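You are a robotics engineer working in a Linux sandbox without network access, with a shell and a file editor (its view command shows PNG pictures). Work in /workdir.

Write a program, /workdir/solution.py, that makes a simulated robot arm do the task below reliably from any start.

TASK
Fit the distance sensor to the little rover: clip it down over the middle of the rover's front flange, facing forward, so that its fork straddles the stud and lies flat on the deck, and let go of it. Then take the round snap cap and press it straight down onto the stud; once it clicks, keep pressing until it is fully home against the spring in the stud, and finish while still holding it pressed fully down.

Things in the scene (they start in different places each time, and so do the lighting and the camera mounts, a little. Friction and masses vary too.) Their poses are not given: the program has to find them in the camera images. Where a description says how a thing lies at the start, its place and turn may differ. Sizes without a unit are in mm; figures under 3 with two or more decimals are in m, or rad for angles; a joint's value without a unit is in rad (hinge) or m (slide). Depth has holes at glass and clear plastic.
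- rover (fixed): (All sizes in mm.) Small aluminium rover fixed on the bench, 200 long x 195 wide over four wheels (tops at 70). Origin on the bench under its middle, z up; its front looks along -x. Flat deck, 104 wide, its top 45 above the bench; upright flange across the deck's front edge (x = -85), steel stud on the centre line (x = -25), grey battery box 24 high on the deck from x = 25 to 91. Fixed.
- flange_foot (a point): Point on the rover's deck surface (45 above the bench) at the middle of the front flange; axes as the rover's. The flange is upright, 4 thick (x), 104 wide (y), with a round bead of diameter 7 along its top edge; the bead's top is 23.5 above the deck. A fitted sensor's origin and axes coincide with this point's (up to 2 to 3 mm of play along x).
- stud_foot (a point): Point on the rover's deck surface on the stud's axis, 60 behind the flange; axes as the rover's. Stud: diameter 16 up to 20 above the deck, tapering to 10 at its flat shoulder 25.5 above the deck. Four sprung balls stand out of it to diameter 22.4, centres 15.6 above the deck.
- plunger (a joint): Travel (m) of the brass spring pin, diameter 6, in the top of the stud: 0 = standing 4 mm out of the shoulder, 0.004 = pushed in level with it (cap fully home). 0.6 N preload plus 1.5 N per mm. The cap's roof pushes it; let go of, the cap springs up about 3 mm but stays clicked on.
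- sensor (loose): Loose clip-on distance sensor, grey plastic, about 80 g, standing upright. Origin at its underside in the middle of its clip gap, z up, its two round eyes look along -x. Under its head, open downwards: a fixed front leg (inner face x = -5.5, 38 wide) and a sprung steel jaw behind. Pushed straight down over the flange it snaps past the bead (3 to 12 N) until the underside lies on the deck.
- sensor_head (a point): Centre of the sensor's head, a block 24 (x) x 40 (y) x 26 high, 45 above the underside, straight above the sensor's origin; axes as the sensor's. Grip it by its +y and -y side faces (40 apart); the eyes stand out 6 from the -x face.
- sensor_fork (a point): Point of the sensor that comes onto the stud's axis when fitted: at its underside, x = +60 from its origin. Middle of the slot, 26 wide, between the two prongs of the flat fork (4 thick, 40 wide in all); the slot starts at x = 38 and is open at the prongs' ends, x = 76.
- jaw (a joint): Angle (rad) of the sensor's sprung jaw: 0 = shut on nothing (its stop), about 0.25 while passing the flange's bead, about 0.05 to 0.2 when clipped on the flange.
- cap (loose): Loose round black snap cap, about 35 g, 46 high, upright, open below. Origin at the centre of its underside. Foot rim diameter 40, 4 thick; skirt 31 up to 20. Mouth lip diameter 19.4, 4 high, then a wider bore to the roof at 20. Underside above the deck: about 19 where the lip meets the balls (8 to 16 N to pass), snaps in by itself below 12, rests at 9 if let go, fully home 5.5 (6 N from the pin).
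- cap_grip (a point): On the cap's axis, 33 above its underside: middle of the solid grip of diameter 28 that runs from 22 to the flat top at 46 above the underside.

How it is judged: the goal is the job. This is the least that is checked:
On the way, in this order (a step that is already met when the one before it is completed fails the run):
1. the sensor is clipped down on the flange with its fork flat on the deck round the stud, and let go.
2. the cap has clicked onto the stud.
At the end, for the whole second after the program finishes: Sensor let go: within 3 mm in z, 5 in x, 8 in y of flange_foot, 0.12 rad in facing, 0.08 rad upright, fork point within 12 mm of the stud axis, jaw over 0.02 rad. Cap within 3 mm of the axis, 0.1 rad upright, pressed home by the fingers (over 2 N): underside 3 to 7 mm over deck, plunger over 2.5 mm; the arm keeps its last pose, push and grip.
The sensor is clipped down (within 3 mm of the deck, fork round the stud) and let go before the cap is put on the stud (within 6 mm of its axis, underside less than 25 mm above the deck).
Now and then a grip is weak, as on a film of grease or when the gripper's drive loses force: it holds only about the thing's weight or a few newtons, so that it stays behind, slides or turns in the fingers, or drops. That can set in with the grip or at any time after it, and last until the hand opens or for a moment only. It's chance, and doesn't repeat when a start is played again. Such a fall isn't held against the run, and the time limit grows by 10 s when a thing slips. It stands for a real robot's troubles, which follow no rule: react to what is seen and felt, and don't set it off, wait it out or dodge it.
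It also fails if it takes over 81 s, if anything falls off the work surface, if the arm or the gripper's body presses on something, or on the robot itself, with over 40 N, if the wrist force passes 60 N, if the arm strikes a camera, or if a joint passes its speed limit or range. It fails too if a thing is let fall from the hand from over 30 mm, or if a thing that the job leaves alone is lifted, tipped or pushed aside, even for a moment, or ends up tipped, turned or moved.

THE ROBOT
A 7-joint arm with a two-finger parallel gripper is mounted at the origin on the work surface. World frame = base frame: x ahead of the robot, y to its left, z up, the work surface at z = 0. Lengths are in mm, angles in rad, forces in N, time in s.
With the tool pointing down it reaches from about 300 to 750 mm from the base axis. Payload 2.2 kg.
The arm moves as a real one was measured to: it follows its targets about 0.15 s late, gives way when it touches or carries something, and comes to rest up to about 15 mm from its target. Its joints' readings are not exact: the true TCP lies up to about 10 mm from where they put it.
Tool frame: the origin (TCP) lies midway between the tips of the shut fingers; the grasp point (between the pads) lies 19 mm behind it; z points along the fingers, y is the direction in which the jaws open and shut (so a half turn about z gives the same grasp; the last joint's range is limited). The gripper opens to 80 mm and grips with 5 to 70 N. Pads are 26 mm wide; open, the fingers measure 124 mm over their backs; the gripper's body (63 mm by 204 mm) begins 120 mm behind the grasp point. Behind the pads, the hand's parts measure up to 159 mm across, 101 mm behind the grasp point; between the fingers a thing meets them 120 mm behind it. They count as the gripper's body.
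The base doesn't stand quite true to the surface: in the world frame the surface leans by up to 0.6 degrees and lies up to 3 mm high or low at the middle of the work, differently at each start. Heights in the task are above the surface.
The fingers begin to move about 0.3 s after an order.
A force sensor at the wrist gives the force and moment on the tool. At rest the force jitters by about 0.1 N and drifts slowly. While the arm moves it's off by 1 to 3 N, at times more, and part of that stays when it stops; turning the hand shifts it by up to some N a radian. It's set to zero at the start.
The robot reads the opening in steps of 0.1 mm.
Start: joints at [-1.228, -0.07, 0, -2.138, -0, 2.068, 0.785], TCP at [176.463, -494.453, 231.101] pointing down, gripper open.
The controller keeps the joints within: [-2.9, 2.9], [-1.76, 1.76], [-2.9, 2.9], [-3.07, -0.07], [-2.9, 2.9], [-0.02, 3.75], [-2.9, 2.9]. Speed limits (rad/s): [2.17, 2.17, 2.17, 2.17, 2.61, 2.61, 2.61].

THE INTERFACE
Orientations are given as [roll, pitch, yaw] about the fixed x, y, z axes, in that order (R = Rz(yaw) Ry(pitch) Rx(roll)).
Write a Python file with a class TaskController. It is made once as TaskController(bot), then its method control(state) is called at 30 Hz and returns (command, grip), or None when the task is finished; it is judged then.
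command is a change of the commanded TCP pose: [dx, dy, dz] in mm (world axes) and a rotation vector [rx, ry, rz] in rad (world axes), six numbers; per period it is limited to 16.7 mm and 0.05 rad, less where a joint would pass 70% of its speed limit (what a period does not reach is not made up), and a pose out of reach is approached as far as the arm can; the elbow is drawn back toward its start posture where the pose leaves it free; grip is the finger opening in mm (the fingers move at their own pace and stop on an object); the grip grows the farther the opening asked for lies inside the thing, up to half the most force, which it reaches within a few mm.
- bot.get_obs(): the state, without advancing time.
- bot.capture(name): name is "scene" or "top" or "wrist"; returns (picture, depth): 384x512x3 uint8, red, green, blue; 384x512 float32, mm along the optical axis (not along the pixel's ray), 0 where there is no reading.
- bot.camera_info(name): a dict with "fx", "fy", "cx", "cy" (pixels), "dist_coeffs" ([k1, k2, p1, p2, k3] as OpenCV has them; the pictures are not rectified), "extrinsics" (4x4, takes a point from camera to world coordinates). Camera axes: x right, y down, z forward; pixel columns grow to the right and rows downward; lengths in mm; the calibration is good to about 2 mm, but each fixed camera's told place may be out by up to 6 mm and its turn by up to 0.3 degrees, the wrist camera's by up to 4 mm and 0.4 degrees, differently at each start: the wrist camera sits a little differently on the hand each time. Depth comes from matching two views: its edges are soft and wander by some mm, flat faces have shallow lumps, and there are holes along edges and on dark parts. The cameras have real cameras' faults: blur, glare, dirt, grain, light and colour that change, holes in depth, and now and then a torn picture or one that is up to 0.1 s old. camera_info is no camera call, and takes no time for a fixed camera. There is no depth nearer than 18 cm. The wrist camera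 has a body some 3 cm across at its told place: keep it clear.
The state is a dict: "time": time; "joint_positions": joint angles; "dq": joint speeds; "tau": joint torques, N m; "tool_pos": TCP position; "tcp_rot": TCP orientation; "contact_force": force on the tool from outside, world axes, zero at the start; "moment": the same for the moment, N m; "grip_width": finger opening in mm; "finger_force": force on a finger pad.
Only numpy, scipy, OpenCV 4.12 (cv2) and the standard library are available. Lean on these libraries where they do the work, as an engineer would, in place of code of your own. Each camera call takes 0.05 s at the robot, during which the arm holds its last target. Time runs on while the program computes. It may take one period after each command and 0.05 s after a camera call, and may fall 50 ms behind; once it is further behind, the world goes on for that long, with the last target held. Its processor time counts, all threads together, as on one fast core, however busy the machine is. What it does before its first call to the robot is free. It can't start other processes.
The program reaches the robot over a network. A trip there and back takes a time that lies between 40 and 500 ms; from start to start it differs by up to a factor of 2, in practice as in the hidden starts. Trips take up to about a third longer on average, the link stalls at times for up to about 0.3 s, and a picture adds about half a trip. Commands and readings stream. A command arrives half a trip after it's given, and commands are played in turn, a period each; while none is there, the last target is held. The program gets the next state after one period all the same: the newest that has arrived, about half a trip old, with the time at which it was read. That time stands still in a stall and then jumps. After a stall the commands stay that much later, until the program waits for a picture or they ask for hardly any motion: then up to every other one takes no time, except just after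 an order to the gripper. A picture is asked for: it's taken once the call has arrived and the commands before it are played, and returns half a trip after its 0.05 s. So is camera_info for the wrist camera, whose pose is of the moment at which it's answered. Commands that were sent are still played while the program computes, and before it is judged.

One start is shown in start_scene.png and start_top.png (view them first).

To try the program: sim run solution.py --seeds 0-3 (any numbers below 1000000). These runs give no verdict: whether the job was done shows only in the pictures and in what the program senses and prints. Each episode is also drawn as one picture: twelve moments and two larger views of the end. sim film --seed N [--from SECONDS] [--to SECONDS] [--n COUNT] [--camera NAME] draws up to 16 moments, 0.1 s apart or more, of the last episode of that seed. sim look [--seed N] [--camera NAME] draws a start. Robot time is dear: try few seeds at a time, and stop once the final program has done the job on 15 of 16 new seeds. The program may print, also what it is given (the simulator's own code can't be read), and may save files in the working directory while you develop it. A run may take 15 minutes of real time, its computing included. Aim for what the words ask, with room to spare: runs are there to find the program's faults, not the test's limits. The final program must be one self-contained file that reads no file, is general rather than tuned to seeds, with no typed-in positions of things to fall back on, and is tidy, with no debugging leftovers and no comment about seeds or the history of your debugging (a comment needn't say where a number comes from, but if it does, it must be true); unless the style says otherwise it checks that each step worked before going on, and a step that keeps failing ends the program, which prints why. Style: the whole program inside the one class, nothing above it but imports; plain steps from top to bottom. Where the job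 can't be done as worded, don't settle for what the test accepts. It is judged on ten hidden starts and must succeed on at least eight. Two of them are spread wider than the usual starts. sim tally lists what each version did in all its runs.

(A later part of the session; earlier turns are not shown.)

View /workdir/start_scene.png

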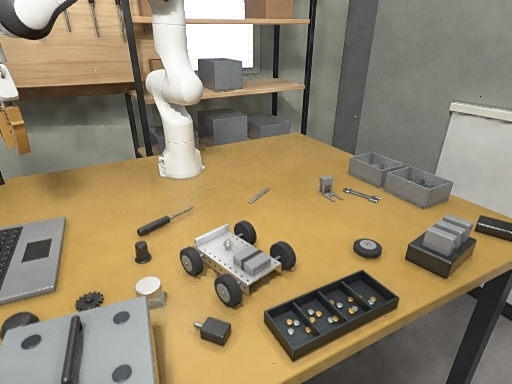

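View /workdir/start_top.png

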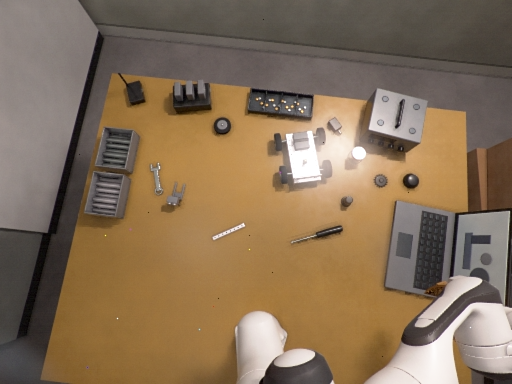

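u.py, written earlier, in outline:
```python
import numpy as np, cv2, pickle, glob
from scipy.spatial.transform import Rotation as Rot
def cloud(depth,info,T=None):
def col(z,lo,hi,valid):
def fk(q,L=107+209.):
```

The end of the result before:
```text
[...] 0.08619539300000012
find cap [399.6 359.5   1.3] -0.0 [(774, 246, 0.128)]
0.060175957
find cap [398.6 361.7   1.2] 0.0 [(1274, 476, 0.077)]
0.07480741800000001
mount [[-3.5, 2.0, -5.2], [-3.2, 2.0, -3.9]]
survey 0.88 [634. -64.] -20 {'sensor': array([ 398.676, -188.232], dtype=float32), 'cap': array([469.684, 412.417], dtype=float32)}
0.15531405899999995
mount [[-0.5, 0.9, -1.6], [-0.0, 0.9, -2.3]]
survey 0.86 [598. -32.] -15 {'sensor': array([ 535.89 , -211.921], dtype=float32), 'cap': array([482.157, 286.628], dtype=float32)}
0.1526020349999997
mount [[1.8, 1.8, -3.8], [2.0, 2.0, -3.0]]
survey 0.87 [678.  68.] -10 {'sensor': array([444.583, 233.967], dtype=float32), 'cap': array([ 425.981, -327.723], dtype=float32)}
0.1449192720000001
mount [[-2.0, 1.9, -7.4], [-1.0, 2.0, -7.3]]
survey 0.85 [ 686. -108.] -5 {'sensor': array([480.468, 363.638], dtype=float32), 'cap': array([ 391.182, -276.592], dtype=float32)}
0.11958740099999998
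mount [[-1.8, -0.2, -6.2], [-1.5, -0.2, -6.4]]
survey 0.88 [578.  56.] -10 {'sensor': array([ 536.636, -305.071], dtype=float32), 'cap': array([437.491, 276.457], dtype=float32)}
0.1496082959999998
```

```bash
cd /workdir; sed -i 's/97) - 12.5/97) - 11/; s/90) + 1\])/90) + 6])/' solution.py; cat > go.sh <<'E'
cat solution.py tail.py > dev.py; sim run dev.py --seeds $1
E
time sh go.sh 1-2
```

```text
seed 1: ran (45.47 s, 0.84 s of it while the program computed)
  peaks (forces smoothed over 0.04 s; joint_speed as a share of its limit): {'wrist_N': 17.7, 'joint_speed': 0.36}
  printed:
    numpy/_core/fromnumeric.py:3860: RuntimeWarning: Mean of empty slice.
      return _methods._mean(a, axis=axis, dtype=dtype,
    numpy/_core/_methods.py:144: RuntimeWarning: invalid value encountered in scalar divide
      ret = ret.dtype.type(ret / rcount)
    mount [[-1.1, -1.9, 0.4], [-2.3, -1.8, -0.6]]
    survey 0.86 [666. -24.] 20 {'sensor': array([ 405.6864 , -244.07254], dtype=float32), 'cap': array([389.18964, 196.39467], dtype=float32)}
    find sensor [ 414.7 -263.1    3.8] 0.047 [(1149, 469, 0.068), (2022, 1076, 0.07)]
    settle 18 [ 0.9 -1.6  0.6] [-0.01  -0.006 -0.004]
    settle 59 [1.  0.7 0.2] [ 0.005 -0.004  0.002]
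    held [ 0.5 -0.3 32.7] [ 0.003  0.006 -0.016] [(3873, 1765, 0.077)]
    rover [590.2 -70.4  47.9] 0.305 [(3161, 1581, 0.049), (2789, 1231, 0.075), (238, 69, 0.118)]
    held [ 0.5 -0.4 32.8] [ 0.003  0.007 -0.014] [(3801, 1576, 0.081)]
    align [ -1.1  -19.05  -9.63] [-0.009  0.041 -0.048]
    settle 59 [0.6 1.3 0.4] [ 0.006 -0.008  0.003]
    rover [590.1 -69.8  48. ] 0.305 [(3232, 1647, 0.035), (3231, 1317, 0.081), (520, 178, 0.069)]
    held [ 0.5 -0.4 32.7] [ 0.003  0.006 -0.013] [(3813, 1598, 0.081)]
    align [0.48 0.84 0.49] [ 0.004 -0.009  0.009]
    16.02 [-1.  -0.5 36.5] [0. 0. 0.] [ 0.003 -0.007  0.008] 37.9 35.0
    16.16 [-1.  -0.5 36.5] [-0.1 -0.2  0. ] [ 0.002 -0.007  0.008] 37.9 35.0
    16.29 [-1.  -0.5 36.5] [-0.  -0.2  0.1] [ 0.002 -0.007  0.009] 37.9 35.0
    16.43 [-1.  -0.3 36.2] [ 0.1 -0.3  0.2] [ 0.002 -0.007  0.009] 37.9 35.0
    16.57 [-1.5  0.1 34.8] [-0.1 -0.   0.1] [ 0.001 -0.009  0.009] 37.9 35.0
    16.71 [-2.2  0.6 32.7] [ 0.  -0.2  0.2] [ 0.001 -0.013  0.009] 37.9 35.0
    16.83 [-2.9  1.  31. ] [ 0.1 -0.2  0. ] [ 0.    -0.016  0.009] 37.9 35.0
    16.97 [-3.4  1.3 29.5] [ 0.3 -0.1  0.3] [-0.    -0.018  0.009] 37.9 35.0
    17.1 [-4.   1.7 27.9] [-0.1 -0.2  0. ] [-0.    -0.021  0.01 ] 37.9 35.0
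    17.23 [-4.1  1.7 26.5] [ 0.1  0.  -0. ] [-0.001 -0.023  0.01 ] 37.9 35.0
    17.37 [-3.1  1.4 24.5] [-0.  -0.4 -0.3] [-0.001 -0.02   0.01 ] 37.9 35.0
    17.5 [-2.1  1.  22.3] [ 0.3 -0.2  0.4] [-0.    -0.016  0.01 ] 37.9 35.0
    17.64 [-1.2  0.6 20.3] [0.1 0.1 0.1] [-0.    -0.011  0.01 ] 37.9 35.0
    17.77 [-0.6  0.4 18.7] [0.2 0.2 0.1] [-0.    -0.006  0.008] 37.9 35.0
    17.91 [-0.1  0.1 17.2] [0.6 0.1 0.5] [-0.    -0.003  0.006] 37.9 35.0
    18.03 [ 0.8 -0.1 15.8] [0.3 0.  0.4] [-0.     0.001  0.004] 37.9 35.0
    18.16 [ 1.8 -0.2 14.6] [0.7 0.2 1. ] [-0.001  0.005  0.002] 37.9 35.0
    18.3 [ 2.2 -0.3 14.1] [-0.2  0.1  3.9] [-0.001  0.007 -0.   ] 37.9 35.0
    18.43 [ 2.1 -0.3 14.1] [0.  0.  4.9] [-0.001  0.007 -0.001] 37.9 35.0
    18.54 [ 2.1 -0.3 13.8] [-0.1  0.   5.6] [-0.001  0.007 -0.001] 37.9 35.0
    18.7 [ 2.1 -0.4 13.4] [-0.1 -0.1  6.9] [-0.     0.008 -0.001] 37.9 35.0
    18.83 [ 2.1 -0.5 13. ] [-0.2 -0.   8.5] [ 0.     0.008 -0.001] 37.9 35.0
    18.98 [ 2.  -0.5 11.6] [ 0.3 -0.3  7.3] [ 0.     0.007 -0.001] 37.9 35.0
    19.1 [1.9 0.  5.2] [ 1.3 -0.2  0.3] [-0.     0.005 -0.002] 37.9 35.0
    19.23 [ 2.2  0.4 -0.3] [-4.8  0.8 16.8] [-0.001  0.002 -0.002] 37.9 35.0
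    find cap [400.6 189.2   3.6] 0.305 [(712, 259, 0.074)]
    settle 45 [-1.7 -0.5 -0.2] [-0.001  0.008  0.003]
    settle 59 [-3.3 -1.5  2.3] [-0.003  0.009 -0.   ]
    held [-5.  -0.2 21. ] [ 0.    -0.009  0.   ] [(558, 225, 0.05)]
    rover [591.5 -68.8  48.1] 0.305 [(3114, 1624, 0.131), (2505, 1156, 0.115), (2, 2, 1.0)]
    held [-5.2 -0.3 21. ] [ 0.    -0.009  0.   ] [(528, 228, 0.04)]
    align [ -1.63   3.75 -34.9 ] [0.006 0.037 0.025]
    settle 59 [-2.   0.1 -0.2] [ 0.     0.008 -0.004]
    rover [591.2 -69.7  48. ] 0.308 [(4030, 2238, 0.124), (3464, 1665, 0.15), (0, 0, nan)]
    held [-5.1 -0.1 21.1] [ 0.    -0.009  0.   ] [(556, 214, 0.045)]
    align [-2.5  -0.56 -0.11] [-0.002  0.008 -0.003]
    settle 59 [ 0.1 -0.   0.8] [-0.001 -0.001 -0.008]
    rover [591.5 -69.6  48.1] 0.308 [(4176, 2316, 0.109), (3501, 1610, 0.151), (0, 0, nan)]
    held [-5.2 -0.2 20.9] [ 0.    -0.009  0.   ] [(595, 248, 0.047)]
    align [-0.06 -0.02  0.04] [-0.001 -0.001 -0.009]
    40.31 [ 0.1 -0.  37. ] [0. 0. 0.] [-0.001  0.001 -0.009] 25.1 35.0
    40.45 [ 0.1 -0.  37. ] [ 0.1 -0.1 -0. ] [-0.001  0.001 -0.009] 25.1 35.0
    40.58 [ 0.1 -0.  37. ] [ 0.  -0.2 -0. ] [-0.001  0.001 -0.008] 25.1 35.0
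    40.72 [-0.  0. 37.] [ 0.  -0.2 -0.2] [-0.001  0.    -0.007] 25.1 35.0
    40.83 [-0.2  0.1 36.9] [ 0.  -0.1 -0.1] [-0.001 -0.    -0.006] 25.1 35.0
    40.99 [-0.5  0.2 36.1] [ 0.  -0.4  0.3] [-0.001 -0.001 -0.003] 25.1 35.0
    41.12 [-1.2  0.4 34.3] [ 0.3 -0.2  0.2] [-0.001 -0.004 -0.002] 25.1 35.0
    41.25 [-2.   0.7 32.2] [ 0.4 -0.2 -0.1] [-0.001 -0.007 -0.001] 25.1 35.0
    41.38 [-2.7  0.9 30.4] [0.2 0.1 0.5] [-0.001 -0.01   0.   ] 25.1 35.0
    41.46 [-3.   1.  29.5] [-0.  -0.4  0.8] [-0.001 -0.012  0.001] 25.1 35.0
    41.65 [-3.9  1.3 27.1] [-0.1 -0.1 -0.3] [-0.001 -0.015  0.001] 25.1 35.0
    41.78 [-4.4  1.5 25.9] [-0.1 -0.3  0.2] [-0.001 -0.017  0.001] 25.1 35.0
    41.9 [-4.7  1.6 24.9] [ 0.1 -0.6  0.1] [-0.001 -0.019  0.001] 25.1 35.0
    42.02 [-5.3  1.8 23.4] [-0.2 -0.   0.1] [-0.001 -0.021  0.001] 25.1 35.0
    42.18 [-4.7  1.5 21.8] [ 0.3 -0.2  0.6] [-0.001 -0.021  0.001] 25.1 35.0
    42.32 [-3.5  0.9 20.1] [ 0.5 -0.5  1.4] [-0.001 -0.018  0.001] 25.1 35.0
    42.45 [-2.   0.3 18.8] [-0.5  0.1  3.1] [ 0.    -0.013  0.001] 25.1 35.0
    42.58 [-1.9  0.3 18.7] [-1.2  0.   4.5] [ 0.    -0.012  0.001] 25.1 35.0
    42.71 [-1.6  0.3 18.5] [-2.3  0.   7. ] [-0.    -0.011  0.001] 25.1 35.0
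    42.86 [-1.4  0.3 18.3] [-2.9 -0.   9.3] [-0.    -0.01   0.001] 25.1 35.0
    42.98 [-1.2  0.3 18.1] [-3.9  0.2 12.2] [-0.    -0.009  0.001] 25.1 35.0
    43.12 [-1.   0.3 17.9] [-4.   0.3 14. ] [-0.    -0.007  0.001] 25.1 35.0
    43.24 [-0.8  0.3 17.8] [-4.3  0.5 15.8] [-0.    -0.004  0.001] 25.1 35.0
    43.38 [-0.6  0.3 17.6] [-4.3  0.4 17. ] [-0.    -0.     0.001] 25.1 35.0
    43.51 [-0.6  0.3 17.1] [-4.   0.5 17.5] [-0.     0.003  0.001] 25.1 35.0
    43.64 [-1.5  0.4 14.1] [-1.8 -0.2  9.5] [-0.     0.005  0.001] 25.1 35.0
    43.77 [-1.2 -0.   5.4] [-5.3  0.4 23.4] [0.001 0.012 0.001] 25.1 35.0
    REC 24142
seed 2: ran (43.17 s, 1.13 s of it while the program computed)
  peaks (forces smoothed over 0.04 s; joint_speed as a share of its limit): {'wrist_N': 20.55, 'joint_speed': 0.38}
  printed:
    numpy/_core/fromnumeric.py:3860: RuntimeWarning: Mean of empty slice.
      return _methods._mean(a, axis=axis, dtype=dtype,
    numpy/_core/_methods.py:144: RuntimeWarning: invalid value encountered in scalar divide
      ret = ret.dtype.type(ret / rcount)
    mount [[-2.8, 1.3, -0.3], [-2.2, 1.7, -0.2]]
    survey 0.87 [570. -84.] -15 {'sensor': array([ 477.9721 , -342.88495], dtype=float32), 'cap': array([396.4009, 359.2634], dtype=float32)}
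    find sensor [ 4.755e+02 -3.522e+02  4.000e-01] -0.786 [(1123, 380, 0.118), (1983, 1010, 0.064)]
    settle 15 [0.7 0.  1.5] [-0.007 -0.014 -0.011]
    settle 59 [-3.7  2.3  1.4] [0.006 0.01  0.013]
    held [-3.4  0.2 31. ] [-0.001 -0.006 -0.012] [(3898, 1707, 0.06)]
    rover [478.8 -71.2  47.1] -0.296 [(3286, 1453, 0.083), (2966, 1315, 0.063), (335, 138, 0.087)]
    held [-3.4  0.1 31. ] [-0.001 -0.008 -0.01 ] [(3801, 1537, 0.095)]
    align [-9.15 -7.93 -7.61] [ 0.    -0.046 -0.028]
    settle 22 [-0.4 -0.4  0.2] [-0.002 -0.006 -0.005]
    rover [478.6 -70.4  47.5] -0.297 [(3278, 1556, 0.07), (3214, 1449, 0.056), (504, 159, 0.077)]
    held [-3.4  0.  31. ] [-0.001 -0.006 -0.009] [(3842, 1552, 0.089)]
    align [ 0.45  0.47 -0.69] [ 0.002  0.004 -0.005]
    14.39 [-0.2 -0.7 37.9] [0. 0. 0.] [ 0.001  0.006 -0.005] 37.9 35.1
    14.53 [-0.2 -0.7 37.9] [-0.2  0.1 -0.3] [ 0.002  0.008 -0.005] 37.9 35.1
    14.67 [-0.3 -0.7 37.8] [-0.2  0.  -0.1] [ 0.002  0.008 -0.005] 37.9 35.1
    14.79 [-0.9 -0.7 37.1] [-0.3  0.1 -0. ] [ 0.001  0.007 -0.005] 37.9 35.1
    14.93 [-1.7 -0.7 36.2] [-0.4  0.  -0.1] [ 0.001  0.007 -0.005] 37.9 35.1
    15.05 [-2.3 -0.6 35.5] [-0.3 -0.1 -0.1] [ 0.001  0.007 -0.005] 37.9 35.1
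    15.19 [-2.7 -0.5 34.6] [-0.6  0.3 -0.1] [ 0.     0.006 -0.005] 37.9 35.1
    15.33 [-2.7 -0.3 32.8] [-0.4  0.2  0.1] [-0.     0.006 -0.005] 37.9 35.1
    15.47 [-2.5 -0.1 30.4] [-0.2  0.   0.2] [-0.001  0.005 -0.005] 37.9 35.1
    15.6 [-2.3  0.1 28.2] [-0.5  0.2  0.2] [-0.002  0.004 -0.005] 37.9 35.1
    15.72 [-2.1  0.2 26.4] [-0.2  0.   0.1] [-0.003  0.004 -0.005] 37.9 35.1
    15.87 [-1.8  0.4 24.5] [-0.4  0.2  0.2] [-0.003  0.004 -0.005] 37.9 35.1
    15.99 [-1.6  0.5 22.7] [-0.1 -0.2 -0. ] [-0.004  0.003 -0.005] 37.9 35.1
    16.13 [-1.4  0.6 20.7] [-0.4  0.4  0.2] [-0.004  0.003 -0.005] 37.9 35.1
    16.27 [-1.2  0.8 18.6] [-0.  -0.  -0.2] [-0.004  0.003 -0.005] 37.9 35.1
    16.41 [-0.6  0.9 16.9] [-0.2 -0.1  0.4] [-0.005  0.002 -0.005] 37.9 35.1
    16.53 [ 0.4  1.1 15.7] [ 0.4 -0.4  0.8] [-0.005  0.005 -0.005] 37.9 35.2
    16.67 [ 1.4  1.3 14.6] [0.3 0.  0.8] [-0.005  0.007 -0.005] 37.9 35.0
    16.79 [ 2.3  1.4 13.5] [ 0.3 -0.5  2.5] [-0.005  0.009 -0.004] 37.9 34.9
    16.79 [ 2.3  1.4 13.5] [-0.4 -0.4  4.3] [-0.005  0.009 -0.004] 37.9 34.9
    17.05 [ 2.3  1.5 13.2] [-0.2 -0.5  5. ] [-0.005  0.008 -0.001] 37.9 35.0
    17.19 [ 2.2  1.5 13.1] [-0.4 -0.5  5.4] [-0.005  0.008 -0.   ] 37.9 35.0
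    17.33 [ 2.3  1.7 12.6] [-0.6 -0.6  7. ] [-0.005  0.008  0.001] 37.9 35.0
    17.48 [ 2.1  2.  11.6] [-0.3 -0.7  6.7] [-0.005  0.007  0.002] 37.9 35.0
    17.61 [2.1 2.5 7.1] [ 1.5 -0.5  2. ] [-0.006  0.005  0.002] 37.9 35.0
    17.74 [2.2 2.6 0.8] [ 1.4 -0.8  0.3] [-0.005  0.002  0.003] 37.9 35.0
    17.88 [ 2.5  2.8 -0.8] [-4.3  0.4  5.8] [-0.005 -0.001  0.002] 37.9 35.0
    17.99 [ 2.5  2.7 -0.8] [-3.8  0.4  5. ] [-0.003 -0.001  0.002] 37.9 35.0
    18.13 [ 2.4  2.7 -0.8] [-3.6  0.9  6.8] [-0.002 -0.001  0.002] 37.9 35.0
    18.26 [ 2.4  2.7 -0.9] [-3.4  0.8  8.3] [-0.002 -0.002  0.002] 37.9 35.0
    18.39 [ 2.3  2.6 -0.9] [-3.3  0.8  9.7] [-0.001 -0.002  0.001] 37.9 35.0
    18.52 [ 2.3  2.6 -1. ] [-3.3  0.9 11.4] [-0.    -0.002  0.001] 37.9 35.0
    18.67 [ 2.2  2.6 -1. ] [-3.1  1.  13. ] [ 0.    -0.002  0.001] 37.9 35.0
    18.79 [ 2.2  2.6 -1.1] [-3.   0.9 14.5] [ 0.001 -0.002  0.001] 37.9 35.0
    18.93 [ 2.1  2.5 -1.1] [-3.   1.  15.4] [ 0.001 -0.002  0.001] 37.9 35.0
    18.97 [ 2.1  2.6 -1.1] [-2.8  1.1 16. ] [ 0.001 -0.003  0.001] 37.9 35.0
    19.18 [ 2.1  2.5 -1.2] [-3.4  1.  17.8] [ 0.001 -0.002  0.001] 37.9 35.0
    find cap [397.4 361.3   4.9] -0.297 [(845, 282, 0.112)]
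    settle 52 [-0.1 -1.1 -1.4] [-0.008  0.004  0.017]
    settle 27 [ 0.3  0.4 -0.9] [-0.002  0.001 -0.009]
    held [-5.   0.4 21.9] [-0.011 -0.01   0.009] [(600, 246, 0.048)]
    rover [479.7 -70.4  47.6] -0.299 [(3146, 1523, 0.12), (2554, 1026, 0.134), (0, 0, nan)]
    held [-5.2  0.2 21.8] [-0.011 -0.01   0.009] [(561, 248, 0.061)]
    align [ -9.14  -7.62 -34.79] [-0.025  0.044  0.004]
    settle 52 [0.2 0.2 0. ] [ 0.003  0.003 -0.006]
    rover [480.3 -70.2  47.4] -0.3 [(4136, 2140, 0.123), (3445, 1486, 0.135), (0, 0, nan)]
    held [-5.1  0.2 21.8] [-0.011 -0.01   0.009] [(589, 242, 0.041)]
    align [0.81 0.11 0.07] [0.003 0.003 0.   ]
    37.57 [-0.7 -0.5 36.9] [0. 0. 0.] [0.002 0.002 0.001] 24.9 35.0
    37.59 [-0.7 -0.5 36.9] [ 0.  -0.3  0. ] [0.001 0.002 0.002] 24.9 35.0
    37.83 [-0.7 -0.4 36.8] [ 0.  -0.3  0. ] [0.001 0.002 0.002] 24.9 35.0
    37.96 [-0.8 -0.4 36.8] [ 0.1 -0.5  0.2] [0.001 0.002 0.002] 24.9 35.0
    38.07 [-1.2 -0.3 36.4] [ 0.  -0.5  0.2] [0.001 0.002 0.002] 24.9 35.0
    38.23 [-2.7 -0.3 35.3] [-0.  -0.2 -0.3] [-0.    -0.001  0.002] 24.9 35.0
    38.36 [-3.9 -0.3 34.4] [-0.4 -0.4  0.2] [-0.001 -0.003  0.002] 24.9 35.0
    38.5 [-5.1 -0.4 33.5] [ 0.2 -0.7 -0. ] [-0.002 -0.004  0.002] 24.9 35.0
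    38.62 [-5.9 -0.5 32.7] [ 0.1 -0.2  0.2] [-0.003 -0.007  0.002] 24.9 35.0
    38.77 [-6.8 -0.6 31. ] [-0.3 -0.2  0.2] [-0.003 -0.009  0.002] 24.9 35.0
    38.88 [-7.6 -0.7 29.3] [-0.1 -0.4 -0.2] [-0.004 -0.012  0.002] 24.9 35.0
    39.02 [-7.8 -0.9 27.2] [ 0.  -0.4 -0.1] [-0.004 -0.015  0.001] 24.9 35.0
    39.13 [-7.  -0.8 25.7] [-0.3 -0.4  1.7] [-0.003 -0.014  0.001] 24.9 35.0
    39.29 [-5.5 -0.7 24.8] [-0.4 -0.2  0.2] [-0.002 -0.01   0.001] 24.9 35.0
    39.42 [-4.1 -0.7 21.9] [-0.1 -0.4  0.4] [-0.001 -0.008  0.   ] 24.9 35.0
    39.54 [-2.1 -0.3 19.6] [ 0.1 -0.2  0.9] [-0.    -0.004 -0.   ] 24.9 35.0
    39.69 [-1.1  0.2 18.7] [-0.8 -0.1  2.4] [ 0.     0.    -0.001] 24.9 35.0
    39.83 [-0.9  0.3 18.6] [-1.4  0.3  3.9] [-0.     0.001 -0.001] 24.9 35.0
    39.96 [-0.7  0.3 18.5] [-2.2  0.3  5.7] [-0.     0.001 -0.001] 24.9 35.0
    40.1 [-0.6  0.3 18.3] [-2.8  0.3  7.1] [-0.     0.002 -0.001] 24.9 35.0
    40.23 [-0.5  0.3 18.2] [-2.8  0.4  9. ] [-0.     0.002 -0.001] 24.9 35.0
    40.36 [-0.5  0.3 18. ] [-3.2  0.4 10.7] [-0.001  0.002 -0.001] 24.9 35.0
    40.49 [-0.4  0.3 17.9] [-3.4  0.6 12.4] [-0.001  0.002 -0.001] 24.9 35.0
    40.62 [-0.3  0.3 17.8] [-3.8  0.6 14. ] [-0.001  0.003 -0.002] 24.9 35.0
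    40.76 [-0.1  0.3 17.6] [-4.   0.7 15.7] [-0.     0.003 -0.001] 24.9 35.0
    40.89 [ 0.2  0.3 17.4] [-4.1  0.5 17.4] [ 0.     0.004 -0.001] 24.9 35.0
    41.03 [ 0.6  0.3 17. ] [-3.9  0.7 18.2] [ 0.     0.005 -0.   ] 24.9 35.0
    41.16 [ 0.3  0.3 15.1] [-3.3  1.  14.1] [ 0.001  0.004 -0.   ] 24.9 35.0
    41.29 [-0.3  0.6  4.6] [-0.6 -0.   4.6] [ 0.001 -0.002 -0.   ] 25.1 35.0
    REC 24070
seed 1 drawn, picture: /workdir/pics/film_12_1.png
seed 2 drawn, picture: /workdir/pics/film_12_2.png
2 run

real	0m47.412s
user	0m0.044s
sys	0m0.004s
```

View /workdir/pics/film_12_1.png

```bash
cd /workdir; cat > v.py <<'E'
from u import *
import sys
r=pickle.load(open(f'd/r{sys.argv[1]}.pkl','rb'))
sh=[s for s in r['shots'] if s[0]=='wrist']
idx=[int(a) for a in sys.argv[2:]] or range(1,len(sh))
T=[]
for i in idx:
    n,im,d,st=sh[i]; X=np.eye(4);X[:3,:3]=Rot.from_euler('xyz',st['tcp_rot']).as_matrix();X[:3,3]=st['tool_pos']
    P=cloud(d,r['info']['wrist'],X@r['mount'])
    a=np.hstack([im[60:330,110:410,::-1],col(P[...,2],-5,130,d>0)[60:330,110:410]]).copy()
    cv2.putText(a,f"{i} t={st['time']:.1f}",(5,15),0,.5,(255,255,255)); T.append(a)
while len(T)%3: T.append(T[0]*0)
cv2.imwrite('m.png',np.vstack([np.hstack(T[i:i+3]) for i in range(0,len(T),3)]))
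E
python3 v.py 24142
```

View /workdir/m.png

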